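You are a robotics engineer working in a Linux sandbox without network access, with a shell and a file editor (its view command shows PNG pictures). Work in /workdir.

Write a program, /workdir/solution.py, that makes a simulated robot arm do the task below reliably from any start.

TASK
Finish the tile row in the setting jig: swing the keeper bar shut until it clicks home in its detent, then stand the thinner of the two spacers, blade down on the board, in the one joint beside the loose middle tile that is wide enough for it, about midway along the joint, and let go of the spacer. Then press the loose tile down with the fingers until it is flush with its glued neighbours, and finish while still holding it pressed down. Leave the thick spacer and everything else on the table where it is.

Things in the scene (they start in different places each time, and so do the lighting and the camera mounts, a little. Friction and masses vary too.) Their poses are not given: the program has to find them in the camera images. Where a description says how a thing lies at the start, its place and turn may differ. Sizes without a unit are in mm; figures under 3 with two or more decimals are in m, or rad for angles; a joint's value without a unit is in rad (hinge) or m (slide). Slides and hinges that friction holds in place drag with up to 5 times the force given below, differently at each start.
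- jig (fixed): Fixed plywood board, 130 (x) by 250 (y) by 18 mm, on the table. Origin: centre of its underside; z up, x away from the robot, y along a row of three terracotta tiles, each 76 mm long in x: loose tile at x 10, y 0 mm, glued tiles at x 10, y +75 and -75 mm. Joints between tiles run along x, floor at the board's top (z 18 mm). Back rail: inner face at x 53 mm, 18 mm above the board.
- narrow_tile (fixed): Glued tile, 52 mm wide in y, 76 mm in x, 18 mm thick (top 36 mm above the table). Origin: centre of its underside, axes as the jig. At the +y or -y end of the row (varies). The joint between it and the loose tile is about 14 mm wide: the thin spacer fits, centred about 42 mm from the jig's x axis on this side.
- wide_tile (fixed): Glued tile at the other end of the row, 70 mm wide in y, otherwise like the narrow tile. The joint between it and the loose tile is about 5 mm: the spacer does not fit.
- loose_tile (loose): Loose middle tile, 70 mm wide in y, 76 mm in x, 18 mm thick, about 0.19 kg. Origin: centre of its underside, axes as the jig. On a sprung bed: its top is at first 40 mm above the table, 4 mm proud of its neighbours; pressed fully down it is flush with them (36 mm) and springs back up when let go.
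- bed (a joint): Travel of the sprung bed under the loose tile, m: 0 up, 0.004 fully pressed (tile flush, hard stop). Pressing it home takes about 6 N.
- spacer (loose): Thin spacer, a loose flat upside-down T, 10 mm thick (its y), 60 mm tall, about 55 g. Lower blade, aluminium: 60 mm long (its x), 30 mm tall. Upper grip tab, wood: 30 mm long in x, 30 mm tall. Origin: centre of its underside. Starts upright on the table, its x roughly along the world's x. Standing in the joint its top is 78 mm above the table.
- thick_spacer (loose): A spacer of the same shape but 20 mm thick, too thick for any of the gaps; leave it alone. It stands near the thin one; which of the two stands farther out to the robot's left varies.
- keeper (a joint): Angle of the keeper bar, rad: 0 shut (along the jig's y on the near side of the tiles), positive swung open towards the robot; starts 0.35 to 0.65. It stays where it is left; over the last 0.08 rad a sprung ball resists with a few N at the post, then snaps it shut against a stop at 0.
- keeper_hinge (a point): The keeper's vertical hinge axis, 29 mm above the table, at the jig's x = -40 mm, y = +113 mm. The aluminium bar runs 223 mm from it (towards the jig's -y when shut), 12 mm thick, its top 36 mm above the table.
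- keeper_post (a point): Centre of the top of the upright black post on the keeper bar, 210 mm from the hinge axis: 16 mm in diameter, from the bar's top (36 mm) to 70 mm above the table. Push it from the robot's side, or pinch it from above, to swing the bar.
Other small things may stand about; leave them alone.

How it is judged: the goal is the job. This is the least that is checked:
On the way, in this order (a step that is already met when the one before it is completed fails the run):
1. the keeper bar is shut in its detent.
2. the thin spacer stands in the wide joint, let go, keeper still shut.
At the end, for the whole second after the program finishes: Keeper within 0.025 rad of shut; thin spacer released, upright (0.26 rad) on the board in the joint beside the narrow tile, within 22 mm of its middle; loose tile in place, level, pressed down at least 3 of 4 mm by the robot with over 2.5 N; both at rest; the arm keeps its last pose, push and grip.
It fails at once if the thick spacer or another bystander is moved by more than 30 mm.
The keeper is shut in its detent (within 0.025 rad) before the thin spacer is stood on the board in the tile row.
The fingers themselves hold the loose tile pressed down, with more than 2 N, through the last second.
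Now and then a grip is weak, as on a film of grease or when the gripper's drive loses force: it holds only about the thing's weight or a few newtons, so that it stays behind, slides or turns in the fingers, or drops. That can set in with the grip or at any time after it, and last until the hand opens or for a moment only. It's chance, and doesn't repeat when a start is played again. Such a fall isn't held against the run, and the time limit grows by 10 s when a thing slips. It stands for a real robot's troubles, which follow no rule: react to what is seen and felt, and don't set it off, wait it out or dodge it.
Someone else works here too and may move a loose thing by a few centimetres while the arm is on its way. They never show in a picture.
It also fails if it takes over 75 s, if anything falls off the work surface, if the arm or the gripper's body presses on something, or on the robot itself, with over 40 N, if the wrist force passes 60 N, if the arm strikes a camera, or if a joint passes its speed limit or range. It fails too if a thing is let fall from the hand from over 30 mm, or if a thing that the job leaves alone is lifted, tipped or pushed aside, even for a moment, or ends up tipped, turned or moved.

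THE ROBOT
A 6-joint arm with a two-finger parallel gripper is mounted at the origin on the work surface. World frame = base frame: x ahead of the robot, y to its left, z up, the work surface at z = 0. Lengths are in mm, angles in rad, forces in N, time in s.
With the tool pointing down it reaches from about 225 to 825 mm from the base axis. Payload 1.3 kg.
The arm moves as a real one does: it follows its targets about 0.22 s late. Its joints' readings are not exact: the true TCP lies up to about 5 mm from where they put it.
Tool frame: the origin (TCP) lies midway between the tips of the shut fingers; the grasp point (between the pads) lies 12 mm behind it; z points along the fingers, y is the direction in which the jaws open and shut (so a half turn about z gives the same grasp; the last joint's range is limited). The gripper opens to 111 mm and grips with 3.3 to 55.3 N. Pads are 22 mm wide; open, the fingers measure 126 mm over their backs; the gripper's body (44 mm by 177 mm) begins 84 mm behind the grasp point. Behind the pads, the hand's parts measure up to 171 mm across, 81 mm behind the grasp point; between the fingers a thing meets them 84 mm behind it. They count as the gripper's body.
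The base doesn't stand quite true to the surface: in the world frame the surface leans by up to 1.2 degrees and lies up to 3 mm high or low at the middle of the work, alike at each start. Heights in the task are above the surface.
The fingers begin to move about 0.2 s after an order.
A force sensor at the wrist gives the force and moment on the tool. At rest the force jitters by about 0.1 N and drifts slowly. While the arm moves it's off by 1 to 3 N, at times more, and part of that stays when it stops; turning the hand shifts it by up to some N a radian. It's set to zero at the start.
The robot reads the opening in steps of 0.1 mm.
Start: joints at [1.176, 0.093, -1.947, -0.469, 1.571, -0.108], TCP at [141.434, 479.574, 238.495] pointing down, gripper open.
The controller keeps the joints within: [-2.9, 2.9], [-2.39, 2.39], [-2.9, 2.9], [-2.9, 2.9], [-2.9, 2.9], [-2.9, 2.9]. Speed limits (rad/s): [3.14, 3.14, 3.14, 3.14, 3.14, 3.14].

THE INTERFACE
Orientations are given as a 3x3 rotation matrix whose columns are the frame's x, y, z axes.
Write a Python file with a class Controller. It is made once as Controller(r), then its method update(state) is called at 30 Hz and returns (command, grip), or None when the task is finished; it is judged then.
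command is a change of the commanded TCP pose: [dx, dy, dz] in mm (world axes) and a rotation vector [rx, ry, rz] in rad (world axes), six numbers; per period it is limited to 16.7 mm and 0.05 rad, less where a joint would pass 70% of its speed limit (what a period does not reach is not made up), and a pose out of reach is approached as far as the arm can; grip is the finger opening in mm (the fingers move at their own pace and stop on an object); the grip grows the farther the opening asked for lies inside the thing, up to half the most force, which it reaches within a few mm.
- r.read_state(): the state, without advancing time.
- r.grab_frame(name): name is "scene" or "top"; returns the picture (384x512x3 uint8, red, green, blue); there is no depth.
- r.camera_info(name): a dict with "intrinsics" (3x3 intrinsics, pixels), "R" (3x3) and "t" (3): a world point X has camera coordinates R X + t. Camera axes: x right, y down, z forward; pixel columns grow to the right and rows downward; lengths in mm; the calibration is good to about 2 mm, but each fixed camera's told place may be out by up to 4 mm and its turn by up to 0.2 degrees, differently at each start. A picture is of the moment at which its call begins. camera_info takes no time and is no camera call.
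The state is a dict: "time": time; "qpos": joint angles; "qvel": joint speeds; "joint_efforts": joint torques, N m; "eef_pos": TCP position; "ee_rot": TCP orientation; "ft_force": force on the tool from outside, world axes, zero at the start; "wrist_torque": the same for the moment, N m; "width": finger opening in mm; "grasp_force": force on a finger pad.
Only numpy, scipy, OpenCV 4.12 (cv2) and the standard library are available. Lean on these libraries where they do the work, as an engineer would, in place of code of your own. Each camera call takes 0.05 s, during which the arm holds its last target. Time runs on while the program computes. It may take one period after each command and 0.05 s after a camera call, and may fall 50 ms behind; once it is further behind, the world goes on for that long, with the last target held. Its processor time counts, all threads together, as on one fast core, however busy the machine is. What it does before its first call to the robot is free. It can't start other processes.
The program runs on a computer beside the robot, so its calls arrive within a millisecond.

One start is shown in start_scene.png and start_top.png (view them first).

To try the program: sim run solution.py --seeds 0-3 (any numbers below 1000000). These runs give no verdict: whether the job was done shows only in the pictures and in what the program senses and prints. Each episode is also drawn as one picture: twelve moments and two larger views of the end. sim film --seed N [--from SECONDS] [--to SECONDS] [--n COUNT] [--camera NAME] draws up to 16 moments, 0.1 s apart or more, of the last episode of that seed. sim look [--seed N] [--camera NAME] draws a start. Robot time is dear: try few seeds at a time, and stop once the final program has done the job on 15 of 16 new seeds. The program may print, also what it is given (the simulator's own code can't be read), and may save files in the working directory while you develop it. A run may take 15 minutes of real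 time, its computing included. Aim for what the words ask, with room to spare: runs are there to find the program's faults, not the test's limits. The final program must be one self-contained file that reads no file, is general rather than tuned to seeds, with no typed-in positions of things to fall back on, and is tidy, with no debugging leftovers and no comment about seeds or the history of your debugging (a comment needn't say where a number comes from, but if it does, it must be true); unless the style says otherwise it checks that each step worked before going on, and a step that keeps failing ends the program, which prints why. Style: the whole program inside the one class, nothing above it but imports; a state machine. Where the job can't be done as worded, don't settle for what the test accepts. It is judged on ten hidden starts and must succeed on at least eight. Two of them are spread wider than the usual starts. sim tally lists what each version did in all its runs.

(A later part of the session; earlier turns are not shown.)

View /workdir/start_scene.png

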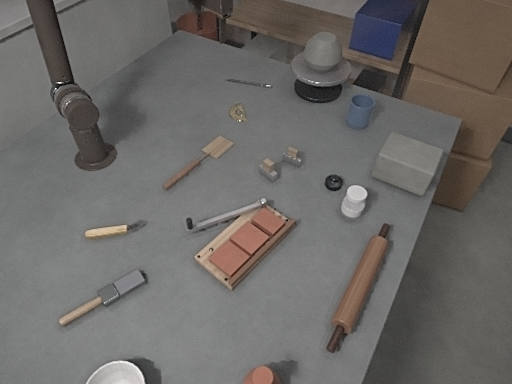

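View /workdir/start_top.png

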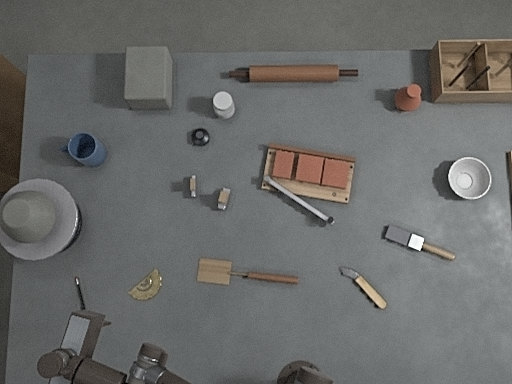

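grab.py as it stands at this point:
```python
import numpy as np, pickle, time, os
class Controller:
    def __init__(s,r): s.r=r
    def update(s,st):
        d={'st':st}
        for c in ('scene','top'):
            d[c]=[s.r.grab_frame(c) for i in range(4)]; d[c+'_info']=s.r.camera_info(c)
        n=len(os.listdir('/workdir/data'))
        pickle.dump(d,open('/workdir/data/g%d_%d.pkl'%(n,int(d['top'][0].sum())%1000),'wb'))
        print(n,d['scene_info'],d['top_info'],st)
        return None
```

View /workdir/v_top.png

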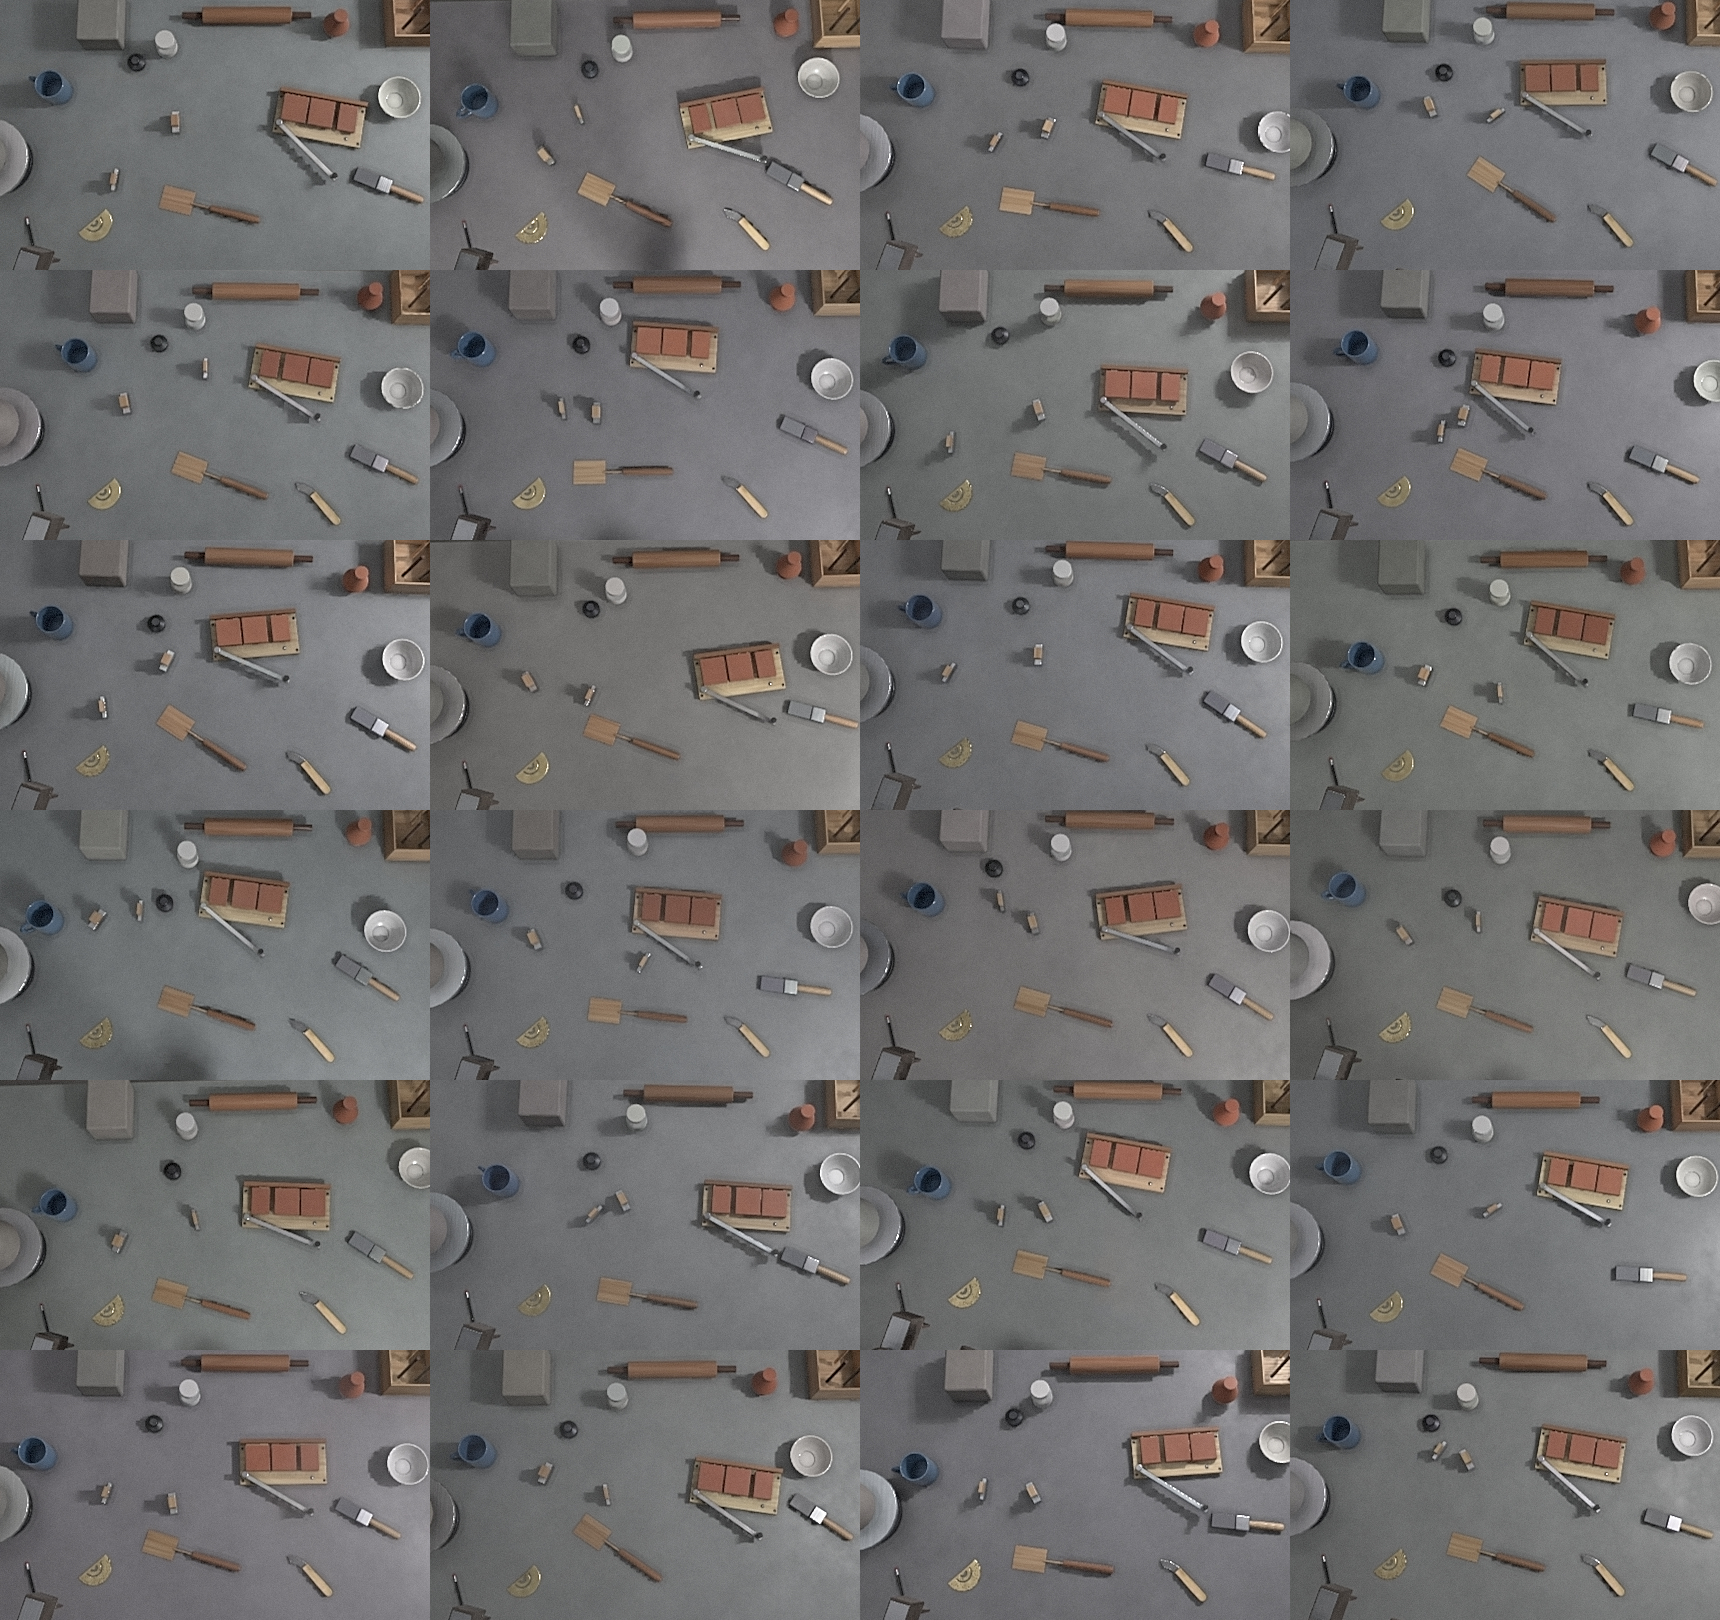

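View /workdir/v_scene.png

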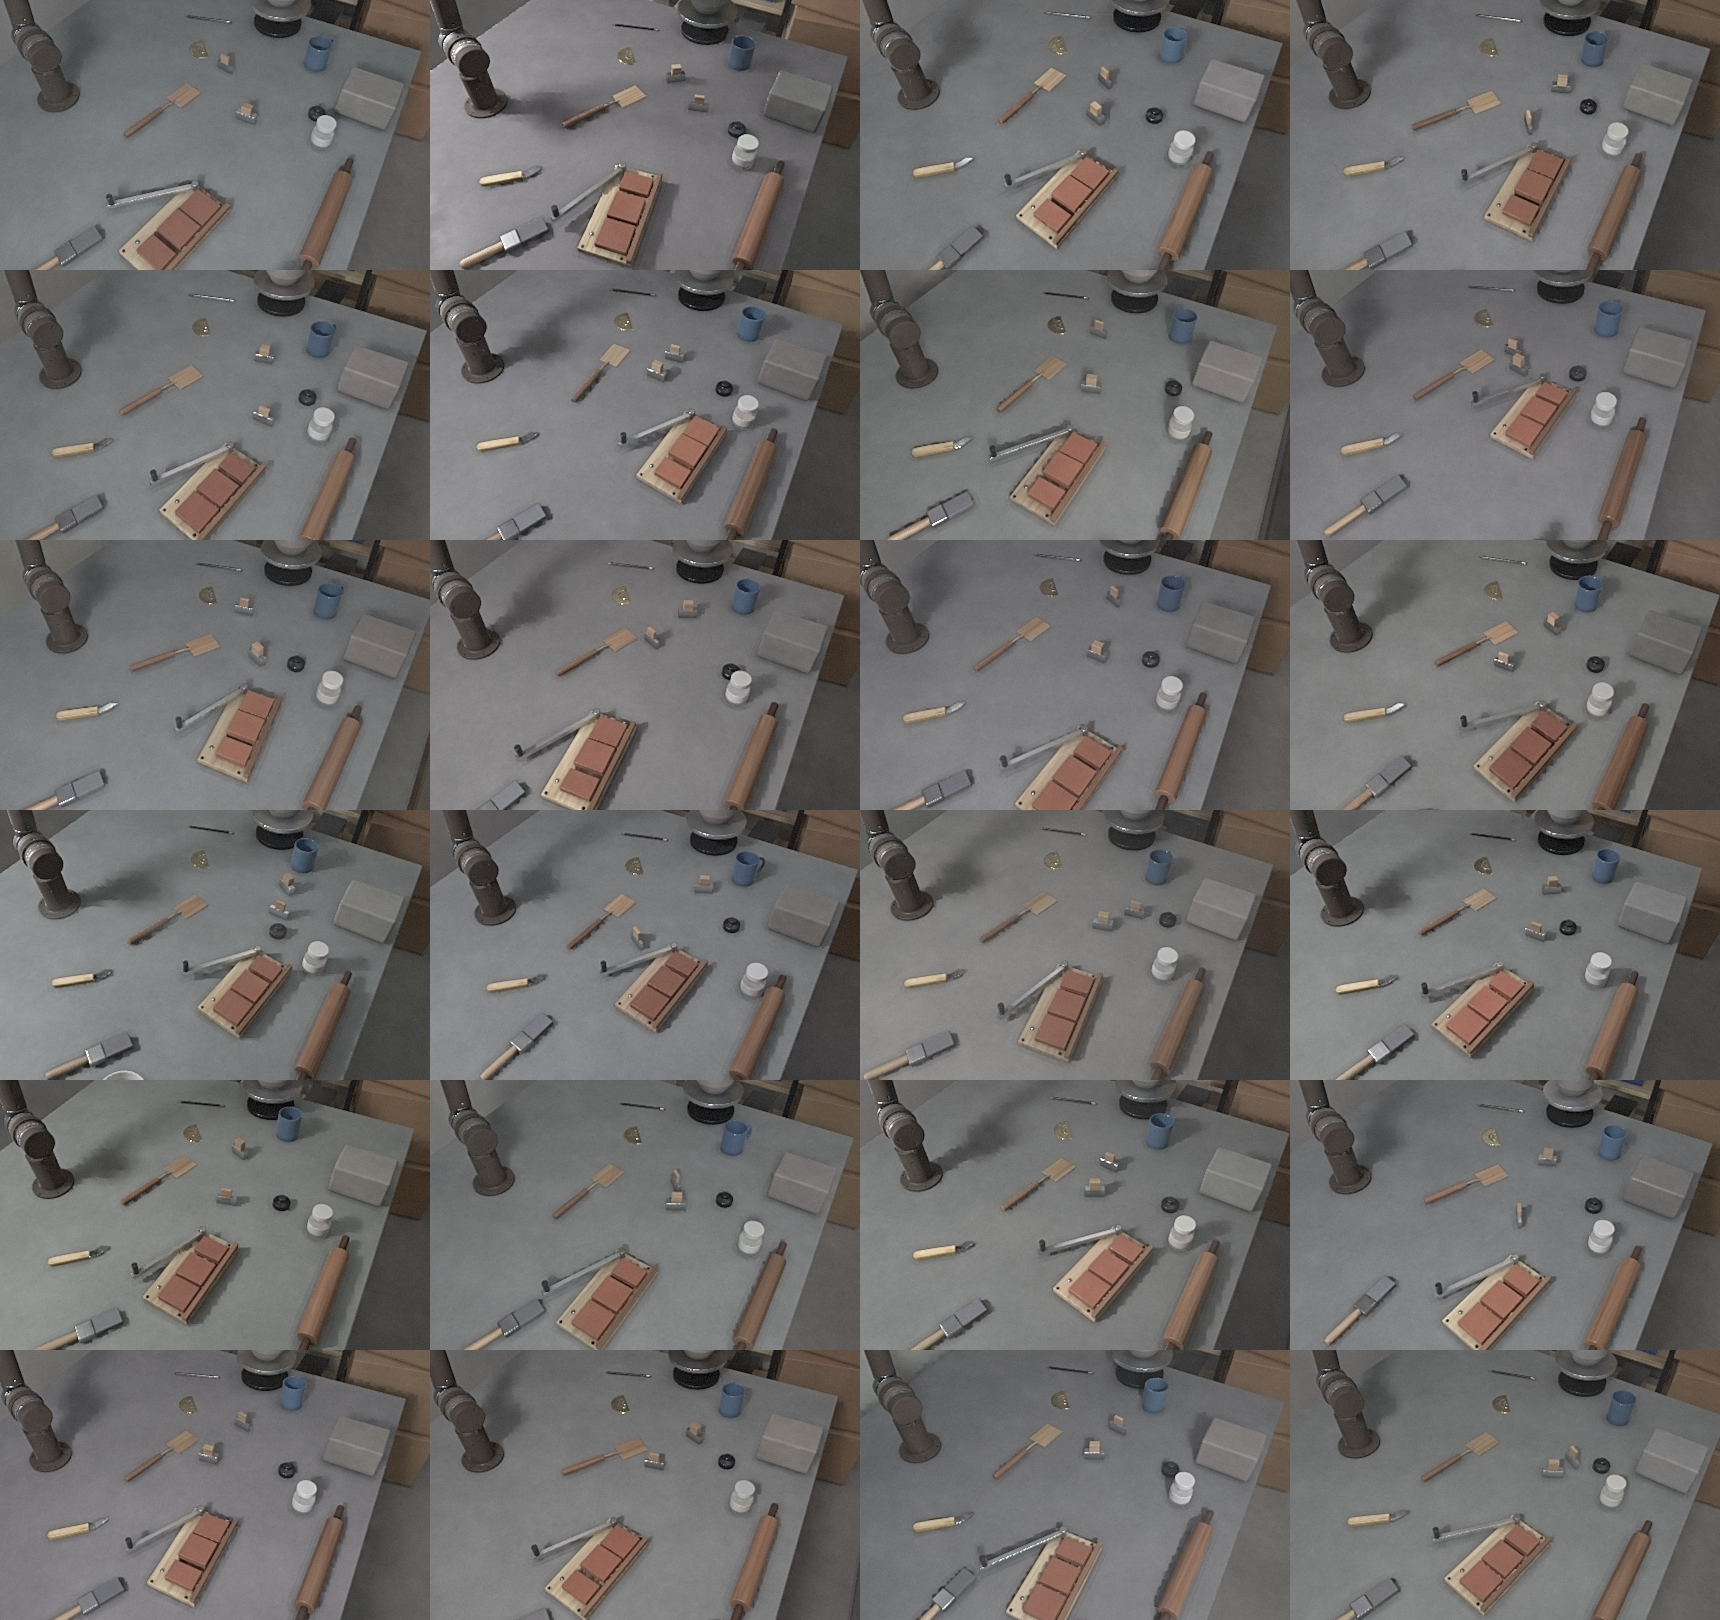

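```bash
cd /workdir; mv data/g0_* data/s0.pkl; mv data/g1_* data/s1.pkl; for s in 3 5 7 9 12 13 14 17 19 21 22 23; do sim run grab.py --seeds $s >/dev/null; mv data/g* data/s$s.pkl; done; ls data
python3 -c "
import cv2,pickle,glob,numpy as np
rows=[]
for s in (7,17,21,14):
    d=pickle.load(open('data/s%d.pkl'%s,'rb'))
    r=[]
    for c in ('top','scene'):
        m=np.array(d[c],np.float32).mean(0)
        m=m[120:260,140:400] if c=='top' else m[130:270,130:390]
        R,G,B=m.transpose(2,0,1); S=m.sum(2)+30
        ims=[m[:,:,::-1],np.dstack([(R-B)/S*1000+50]*3),np.dstack([(R-2*G+B)/S*1500+80]*3)]
        r.append(np.hstack([cv2.resize(np.clip(i,0,255).astype(np.uint8),None,fx=2.4,fy=2.4,interpolation=cv2.INTER_CUBIC) for i in ims]))
    rows.append(np.vstack(r))
cv2.imwrite('v.png',np.vstack(rows[:2]));cv2.imwrite('v2.png',np.vstack(rows[2:]))
"
```

View /workdir/v.png

View /workdir/v2.png

```text
s0.pkl
s1.pkl
s12.pkl
s13.pkl
s14.pkl
s17.pkl
s19.pkl
s21.pkl
s22.pkl
s23.pkl
s3.pkl
s5.pkl
s7.pkl
s9.pkl
```

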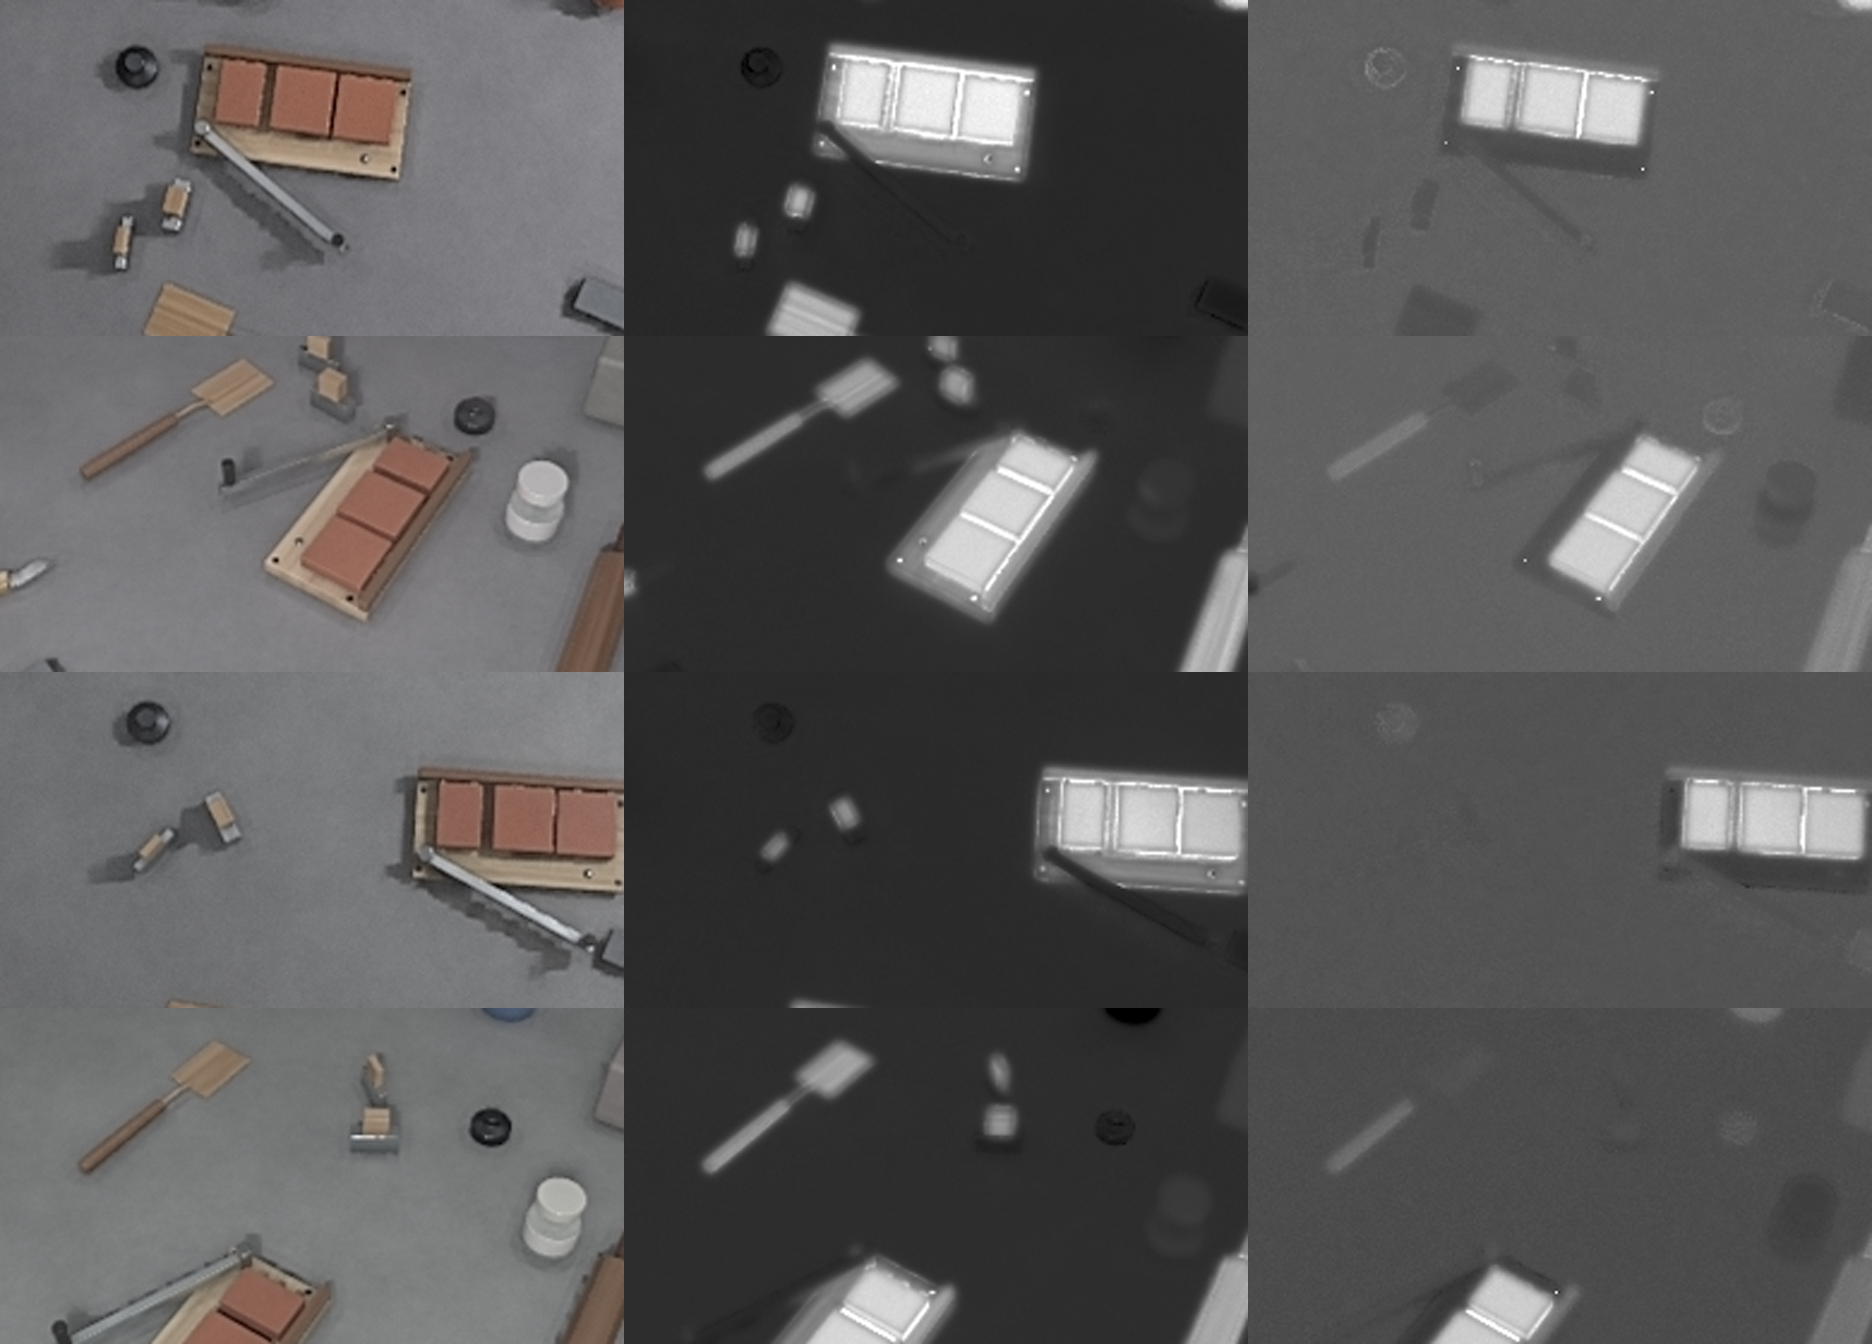

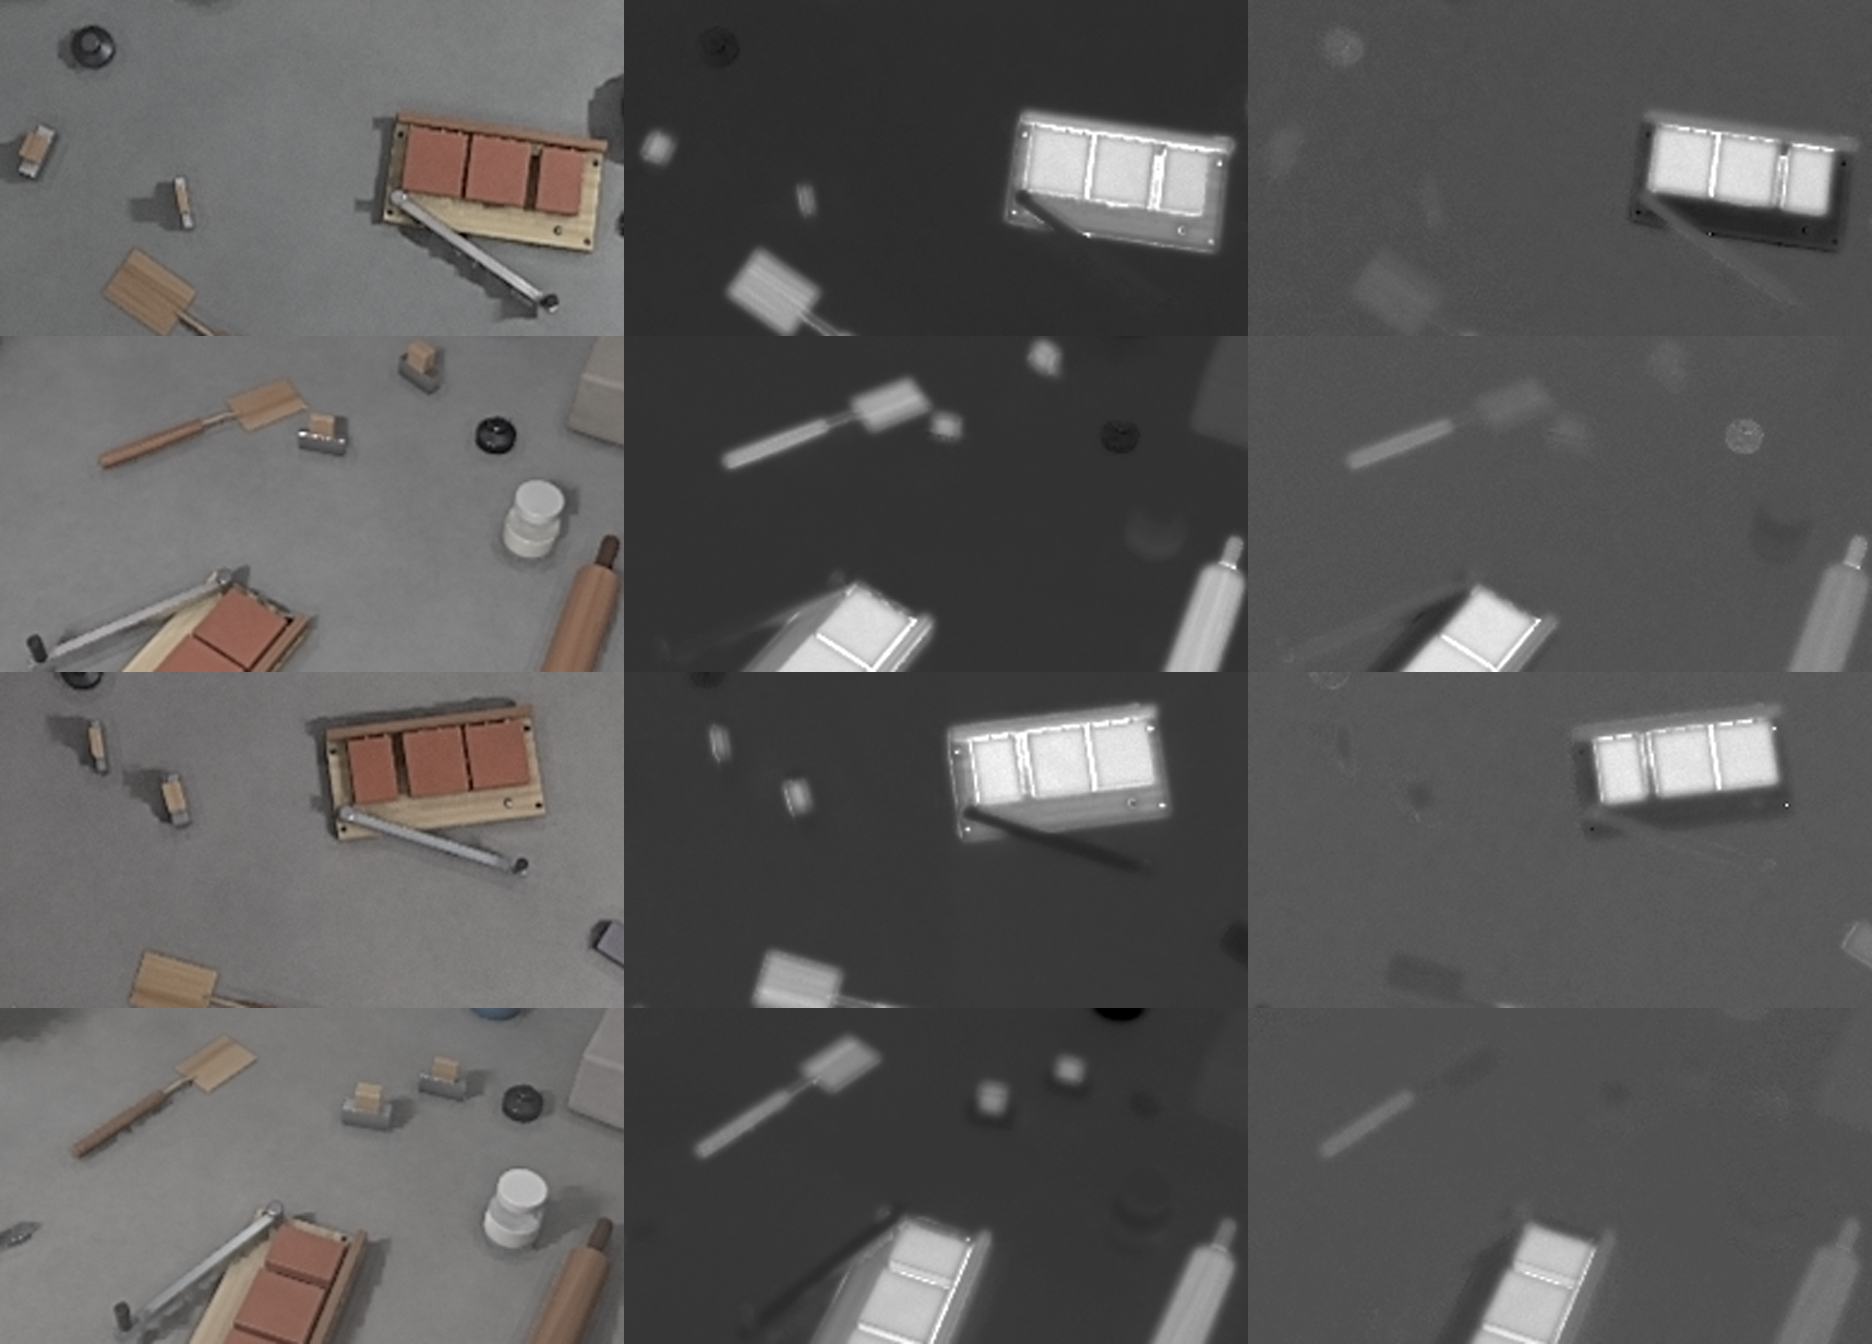

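```bash
cd /workdir; cat > vis.py <<'E'
import cv2
import numpy as np
from scipy import ndimage
from scipy.optimize import least_squares
from scipy.spatial.transform import Rotation


class Controller:
    CAMERAS = ("top", "scene")
    HINGE = np.array([-40.0, 113.0, 0.0])
    POST_RADIUS = 210.0
    THIN, THICK = 10.0, 20.0
    CORNERS = np.array([[x, y, z] for x in (-.5, .5) for y in (-.5, .5) for z in (-.5, .5)])
    FACES = np.array([[0, 1, 3, 2], [4, 5, 7, 6], [0, 1, 5, 4], [2, 3, 7, 6], [0, 2, 6, 4], [1, 3, 7, 5]])

    def __init__(self, r):
        self.r = r
        self.cams = {c: r.camera_info(c) for c in self.CAMERAS}
        self.images = {}

    @staticmethod
    def rot(axis, angle):
        return Rotation.from_euler(axis, angle).as_matrix()

    def snap(self, cameras=CAMERAS, frames=2):
        for cam in cameras:
            rgb = np.mean([self.r.grab_frame(cam) for _ in range(frames)], axis=0, dtype=np.float32)
            rgb *= 110 / np.median(rgb[100:300:4, 100:400:4], axis=(0, 1))
            self.images[cam] = cv2.transform(rgb, np.array([[.3, .59, .11], [1, 0, -1], [1, -2, 1]]))

    def project(self, cam, points):
        c = self.cams[cam]
        p = (points @ c["R"].T + c["t"]) @ c["intrinsics"].T
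        return p[..., :2] / p[..., 2:]

    def sample(self, cam, image, points):
        return cv2.remap(image, self.project(cam, points).astype(np.float32), None, cv2.INTER_LINEAR)

    @staticmethod
    def grid(z):
        return np.stack(np.meshgrid(np.arange(150., 850, 2), np.arange(-550., 600, 2), [z], indexing="ij"), -1)[:, :, 0]

    def box(self, origin, rot, centre, size):
        return origin + (self.CORNERS * size + centre) @ rot.T

    def jig_boxes(self, origin, yaw, side, angle=None, slide=0):
        rot = self.rot("z", yaw)
        parts = [(0, (0, 0, 9), (130, 250, 18)), (1, (59, 0, 27), (12, 250, 18)),
                 (2, (10, 75 * side, 27), (76, 52, 18)), (2, (10, -75 * side, 27), (76, 70, 18)),
                 (2, (10, slide, 29), (76, 70, 22))]
        boxes = [(m, self.box(origin, rot, c, s)) for m, c, s in parts]
        # shaded floors of the joints
        floors = [(3, self.box(origin, rot, (10, 42 * side, 18), (76, 16, .01))),
                  (4, self.box(origin, rot, (10, -37.5 * side, 18), (76, 7, .01))),
                  (4, self.box(origin, rot, (50.5, -4.5*side, 18), (5, 211, .01)))]
        layers = [boxes[:1], floors, boxes[1:]]
        if angle is not None:
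            hinge, bar = origin + rot @ self.HINGE, self.rot("z", yaw - angle)
            layers[2].append((5, self.box(hinge, bar, (0, -108, 30), (12, 230, 12))))
            layers.append([(6, self.box(hinge, bar, (0, -210, 53), (14, 14, 34)))])
        return layers

    def spacer_boxes(self, origin, rot, thickness):
        return [[(0, self.box(origin, rot, (0, 0, 15), (60, thickness, 30))),
                 (1, self.box(origin, rot, (0, 0, 45), (30, thickness, 30)))]]

    def window(self, cam, layers, margin):
        uv = self.project(cam, np.vstack([b for layer in layers for _, b in layer]))
        lo = np.clip(uv.min(0) - margin, 0, (504, 376)).astype(int)
        hi = np.clip(uv.max(0) + margin + 1, lo + 8, (512, 384)).astype(int)
        return lo, self.images[cam][lo[1]:hi[1], lo[0]:hi[0]]

    def misfit(self, cam, window, layers, fine=4, show=False):
        lo, patch = window
        h, w = patch.shape[:2]
        eye = -self.cams[cam]["R"].T @ self.cams[cam]["t"]
        canvas = np.zeros((h * fine, w * fine), np.uint8)
        labels = {}
        for layer in layers:
            for material, box in sorted(layer, key=lambda b: -np.linalg.norm(b[1].mean(0) - eye)):
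                uv = np.rint(((self.project(cam, box) - lo + .5) * fine - .5) * 16).astype(np.int32)
                middles = box[self.FACES].mean(1)
                for face in np.flatnonzero(((middles - box.mean(0)) * (eye - middles)).sum(1) > 0):
                    label = labels.setdefault((material, face), len(labels) + 1)
                    cv2.fillConvexPoly(canvas, uv[self.FACES[face]], label, shift=4)
        n = len(labels) + 1
        pixel = (np.arange(h * fine) // fine * w * n)[:, None] + np.arange(w * fine) // fine * n
        cover = np.bincount((pixel + canvas).ravel(), minlength=h * w * n).astype(np.float32).reshape(h, w, n) / fine ** 2
        out = []
        for channels, blur in ((slice(0, 1), .5), (slice(1, 3), 1.4)):
            a = cv2.GaussianBlur(cover, (0, 0), blur).reshape(-1, n)
            b = patch[..., channels].reshape(h * w, -1)
            colours = np.linalg.solve(a.T @ a + .05 * np.eye(n), a.T @ (b - b.mean(0)))
            out.append(a @ colours.astype(np.float32) - (b - b.mean(0)))
        if show: return np.hstack(out).reshape(h,w,3)+patch
        return np.arcsinh(np.hstack(out) / (12, 5, 5)).ravel()

    def fit(self, model, start, steps, cameras, margin=4, windows=None, n=10):
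        start, steps = np.array(start, float), np.array(steps, float)
        windows = windows or {c: self.window(c, model(start), margin) for c in cameras}

        def residual(u):
            layers = model(start + u * steps)
            return np.concatenate([self.misfit(c, windows[c], layers) for c in cameras])

        def jacobian(u):
            return np.column_stack([residual(u + d / 2) - residual(u - d / 2) for d in np.eye(len(u))])

        best = least_squares(residual, np.zeros(len(start)), jacobian, max_nfev=n, ftol=1e-3, xtol=1e-2)
        return start + best.x * steps, best.cost

    def find_jig(self):
        grid = self.grid(37)
        red = np.clip(self.sample("top", self.images["top"], grid)[..., 2], 0, 30)
        u, v = np.mgrid[-90:91:2, -140:141:2]
        best = (0,)
        for yaw in np.arange(-.7, .71, .05):
            c, s = np.cos(yaw), np.sin(yaw)
            row = ((abs(c * u + s * v) < 38) & (abs(c * v - s * u) < 105.5)).astype(np.float32)
            _, score, _, (col, line) = cv2.minMaxLoc(cv2.matchTemplate(red, row - row.mean(), cv2.TM_CCORR))
            if score > best[0]:
                best = score, yaw, grid[line + 45, col + 70]
        score, yaw, middle = best
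        fits = []
        for side in (1, -1):
            origin = middle - self.rot("z", yaw) @ (10, -4.5 * side, 37)
            windows = {"top": self.window("top", self.jig_boxes(middle - (10, 0, 37), yaw, 1), 5)}
            p, cost = self.fit(lambda p: self.jig_boxes(np.r_[p[:2], 0], p[2], side), [*origin[:2], yaw], (2, 2, .02), ["top"], windows=windows,n=5)
            fits.append((cost, side, p))
        fits.sort(key=lambda f: f[0])
        _, self.side, p = fits[0]
        self.jig, self.yaw = np.r_[p[:2], 0], p[2]
        angle = self.keeper_angle()
        out = {}
        for cam in self.CAMERAS:
            out[cam], _ = self.fit(lambda p: self.jig_boxes(np.r_[p[:2], 0], p[2], self.side, p[3], p[4]), [*p, angle,0], (2, 2, .02, .015,2), [cam],n=7)
        print('jig', int(score), self.side, round(fits[1][0]/fits[0][0],2), angle, out["top"].round(3), (out["scene"]-out["top"]).round(3))
        self.jig, self.yaw = np.r_[out["top"][:2], 0], (out["top"][2] + out["scene"][2]) / 2
        self.angle = out["top"][3]
        scene = self.cams["scene"]
        scene["t"] = scene["t"] + scene["R"] @ np.r_[(out["scene"] - out["top"])[:2], 0]

    def on_keeper(self, angle, across, along, z):
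        a = self.yaw - np.asarray(angle)
        across, along, z, a = np.broadcast_arrays(across, along, z, a)
        arm = np.stack([across * np.cos(a) + along * np.sin(a), across * np.sin(a) - along * np.cos(a), z], -1)
        return self.jig + self.rot("z", self.yaw) @ self.HINGE + arm

    def keeper_angle(self):
        angles = np.arange(-.05, .95, .005)[:, None]

        def light(cam, across, along, z):
            return self.sample(cam, self.images[cam], self.on_keeper(angles, across, along, z))[..., 0].mean(1)

        bar, post = np.arange(80, 195, 4), np.arange(46, 70, 4)
        score = light("top", 0, bar, 36) - np.maximum(light("top", 11, bar, 36), light("top", -11, bar, 36))
        score -= light("top", 0, 210, post) + light("scene", 0, 210, post)
        return float(angles[np.argmax(ndimage.gaussian_filter1d(score, 2)), 0])

    def tab_candidates(self):
        grid = self.grid(50)
        maps = []
        for cam, size in (("top", 15), ("scene", 21)):
            warm = cv2.GaussianBlur(np.maximum(self.images[cam][..., 1],0), (0, 0), 1)
            if cam == "top":
                ring = cv2.circle(np.zeros((23, 23), np.uint8), (11, 11), 11, 1)
                warm = warm - cv2.dilate(warm, ring)
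            maps.append(self.sample(cam, warm, grid))
        score = cv2.GaussianBlur(np.minimum(maps[0], cv2.dilate(maps[1], np.ones((5, 5)))), (0, 0), 1)
        peaks = (score == ndimage.maximum_filter(score, 21)) & (score > 5)
        order = np.argsort(-score[peaks])[:5]
        return grid[peaks][order], score[peaks][order]

    def fit_spacer(self, tab):
        start = tab - (0, 0, 50)
        bound = [[(0, self.box(start, np.eye(3), (0, 0, 30), (60, 60, 60)))]]
        windows = {c: self.window(c, bound, 2) for c in self.CAMERAS}
        empty = sum((self.misfit(c, windows[c], []) ** 2).sum() / 2 for c in self.CAMERAS)
        res = []
        for t in (self.THIN, self.THICK):
            model = lambda p: self.spacer_boxes(p[:3], self.rot("z", p[3]), t)
            cost = lambda y: sum((self.misfit(c, windows[c], model(np.r_[start, y])) ** 2).sum() for c in self.CAMERAS)
            yaw = min(np.arange(-1.5, 1.6, .2), key=cost)
            p, c = self.fit(model, [*start, yaw], (2, 2, 2, .1), self.CAMERAS, windows=windows)
            res.append((c / empty, t, p))
        return res, windows
E
cat > tv.py <<'E'
import pickle,glob,time,numpy as np,cv2,copy
cv2.setNumThreads(1)
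np.set_printoptions(suppress=True,precision=3,linewidth=200)
from vis import Controller
class R:
    def __init__(s,d): s.d=d; s.i=0
    def camera_info(s,c): return copy.deepcopy(s.d[c+'_info'])
    def grab_frame(s,c): s.i+=1; return s.d[c][s.i%4]
tiles=[]
for s in (0,1,3,5,7,9,12,13,14,17,19,21,22,23):
    d=pickle.load(open('data/s%d.pkl'%s,'rb')); c=Controller(R(d)); t=time.process_time()
    print('==',s); c.snap(); c.find_jig(); t1=time.process_time()
    P,S=c.tab_candidates()
    for p,sc in zip(P,S):
        res,w=c.fit_spacer(p); print('  ',p,round(sc),*['%.3f %d %s'%r for r in res])
        b=min(res,key=lambda r:r[0]); L=c.spacer_boxes(b[2][:3],c.rot('z',b[2][3]),b[1])
        tiles.append(np.hstack([cv2.resize(np.clip(np.dstack([x[...,0]-x[...,1]/2,x[...,0],x[...,0]+x[...,1]/2]),0,255).astype(np.uint8),(110,110),interpolation=cv2.INTER_CUBIC) for k in c.CAMERAS for x in (w[k][1],c.misfit(k,w[k],L,show=True))]))
    print('  time',round(t1-t,2),round(time.process_time()-t1,2))
while len(tiles)%4: tiles.append(tiles[0]*0)
cv2.imwrite('v.png',np.vstack([np.hstack(tiles[i:i+4]) for i in range(0,len(tiles),4)]))
E
OMP_NUM_THREADS=1 OPENBLAS_NUM_THREADS=1 python3 tv.py
```

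View /workdir/v.png

```text
== 0
jig 61941 -1 1.34 0.6249999999999997 [ 577.374 -204.302   -0.194    0.621    0.373] [-9.301  1.085 -0.007 -0.015 -0.515]
   [564. 206.  50.] 39 0.405 10 [565.482 209.276  -4.981  -0.021] 0.304 20 [565.138 207.696  -2.509   0.045]
   [402. 372.  50.] 32 0.351 10 [403.002 372.935   0.494  -0.16 ] 0.471 20 [402.628 371.087   0.166  -0.149]
  time 0.8 0.24
== 1
jig 53907 1 1.29 0.4999999999999997 [ 571.493 -127.829    0.178    0.509   -0.393] [ 4.015 -7.219 -0.002 -0.006  0.673]
   [468. 390.  50.] 32 0.360 10 [469.42  394.497  -7.943   0.579] 0.245 20 [469.628 391.079  -4.611   0.695]
   [590. 296.  50.] 26 0.240 10 [591.519 296.638  -3.498   0.328] 0.371 20 [591.597 296.31   -0.522   0.36 ]
  time 0.73 0.27
== 3
jig 51737 -1 1.53 0.5749999999999996 [666.051 -43.915   0.037   0.59    0.436] [-2.12   2.765 -0.007 -0.031 -1.033]
   [582. 338.  50.] 40 0.394 10 [585.046 340.715  -5.626   0.314] 0.278 20 [584.729 340.27   -3.889   0.382]
   [564. 148.  50.] 31 0.379 10 [562.826 150.061  -2.727  -0.886] 0.485 20 [562.507 149.974  -3.868  -0.897]
  time 0.88 0.32
== 5
jig 58411 -1 1.33 0.4949999999999997 [688.744  10.156  -0.085   0.512   0.812] [ 0.012 -0.334 -0.003 -0.013 -1.069]
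   [496. 234.  50.] 36 0.496 10 [495.044 235.509  -2.491  -0.083] 0.375 20 [495.266 235.157  -2.929  -0.013]
   [508. 332.  50.] 27 0.449 10 [508.789 331.415  -4.608   0.156] 0.530 20 [509.273 330.325  -0.678   0.144]
  time 0.63 0.29
== 7
jig 63311 1 1.34 0.5749999999999996 [609.989  91.355  -0.105   0.581   0.076] [-4.209  3.299 -0.011 -0.038 -0.066]
   [492. 236.  50.] 40 0.466 10 [492.37  236.665  -0.958  -0.122] 0.366 20 [492.402 236.457  -0.638  -0.222]
   [444. 296.  50.] 35 0.568 10 [445.205 295.917  -0.511  -0.12 ] 0.544 20 [445.953 295.677  -7.817  -0.708]
   [ 788. -306.   50.] 6 0.800 10 [ 788.653 -305.848    2.04     0.498] 0.708 20 [ 787.435 -303.91     5.789    0.474]
  time 0.63 0.41
== 9
jig 63893 -1 1.46 0.5899999999999996 [ 539.803 -171.304    0.108    0.592    0.292] [-6.615  2.507 -0.004 -0.066 -0.095]
   [522. 432.  50.] 34 0.376 10 [522.508 434.916  -3.666   0.43 ] 0.277 20 [523.044 432.201  -0.738   0.501]
   [478. 260.  50.] 31 0.447 10 [477.844 259.397   0.026  -0.39 ] 0.521 20 [478.319 259.274   1.446  -0.368]
  time 0.81 0.26
== 12
jig 56205 1 1.33 0.5599999999999996 [658.916  14.576  -0.129   0.576  -0.028] [ 2.278 -4.516 -0.006 -0.013  0.258]
   [592. 432.  50.] 33 0.586 10 [592.865 433.529  -4.528  -0.475] 0.460 20 [594.383 436.352  -5.751  -0.562]
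   [618. 314.  50.] 27 0.483 10 [621.04  314.114  -4.165  -0.044] 0.578 20 [622.01  312.329  -0.486  -0.033]
  time 0.75 0.28
== 13
jig 50454 1 1.35 0.5449999999999997 [617.251  16.505  -0.094   0.545   0.063] [-5.071 -4.148 -0.009 -0.053  0.909]
   [544. 426.  50.] 35 0.381 10 [544.146 427.542  -2.526   0.273] 0.283 20 [544.465 425.715  -1.641   0.422]
   [474. 116.  50.] 30 0.503 10 [473.377 115.614   0.447  -0.488] 0.568 20 [474.466 116.251   0.342  -0.457]
  time 0.68 0.24
== 14
jig 60698 1 1.41 0.42499999999999977 [605.957 -90.922   0.146   0.437  -0.666] [-0.707  0.904 -0.003 -0.002  1.374]
   [564. 220.  50.] 26 0.500 10 [564.305 221.105  -5.776   0.123] 0.404 20 [564.219 219.196  -2.2     0.288]
   [626. 314.  50.] 22 0.492 10 [627.078 313.508  -2.872   0.187] 0.539 20 [627.017 313.311   0.748   0.192]
  time 0.72 0.28
== 17
jig 63103 1 1.38 0.4349999999999998 [ 545.565 -165.12    -0.053    0.438   -0.496] [ 6.052 -4.706 -0.001  0.07   1.389]
   [554. 190.  50.] 36 0.501 10 [553.392 189.06    0.193   0.512] 0.390 20 [553.216 189.917  -2.245   0.466]
   [512. 270.  50.] 26 0.511 10 [512.026 268.964  -3.404  -0.719] 0.547 20 [512.617 268.957  -9.346  -0.871]
  time 0.84 0.29
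== 19
jig 67938 1 1.43 0.3749999999999998 [ 641.318 -131.372   -0.171    0.372   -0.147] [-8.851 -0.936 -0.012 -0.03   0.992]
   [508. 398.  50.] 39 0.376 10 [509.263 400.078  -4.067   0.314] 0.290 20 [509.108 397.729  -1.848   0.411]
   [552. 132.  50.] 28 0.447 10 [551.108 130.903  -0.339  -0.984] 0.524 20 [551.277 131.13   -0.321  -0.965]
  time 0.85 0.26
== 21
jig 67218 -1 1.42 0.4799999999999997 [ 535.515 -169.485   -0.165    0.479    0.648] [-7.278 -1.614 -0.005 -0.02  -0.318]
   [578. 372.  50.] 33 0.370 10 [579.656 375.12   -3.965  -0.311] 0.259 20 [579.158 373.242  -2.87   -0.404]
   [514. 200.  50.] 21 0.609 10 [515.815 200.472  -2.298   0.175] 0.653 20 [514.949 201.302   0.466   0.496]
  time 0.91 0.23
== 22
jig 63559 1 1.32 0.6399999999999996 [ 613.963 -174.522    0.058    0.644   -0.685] [-3.976  4.115 -0.    -0.025  1.368]
   [502. 234.  50.] 40 0.468 10 [502.482 235.188  -4.646   0.317] 0.343 20 [502.252 234.259  -2.457   0.466]
   [514. 374.  50.] 33 0.317 10 [514.358 375.182  -4.765  -0.138] 0.434 20 [513.952 373.188  -2.723  -0.149]
   [ 800. -330.   50.] 7 0.763 10 [ 795.56  -321.751   18.746    0.953] 0.600 20 [ 792.671 -320.19    29.742    0.944]
  time 0.77 0.44
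== 23
jig 66796 1 1.36 0.5649999999999996 [ 604.577 -115.328   -0.159    0.567   -0.258] [-2.422  3.041  0.001 -0.027  1.187]
   [578. 216.  50.] 35 0.463 10 [578.546 215.539   0.907   0.552] 0.349 20 [578.181 216.866  -0.478   0.517]
   [604. 296.  50.] 28 0.483 10 [604.009 296.107  -2.447  -0.564] 0.577 20 [604.04  296.089  -2.808  -0.552]
  time 0.77 0.28
```

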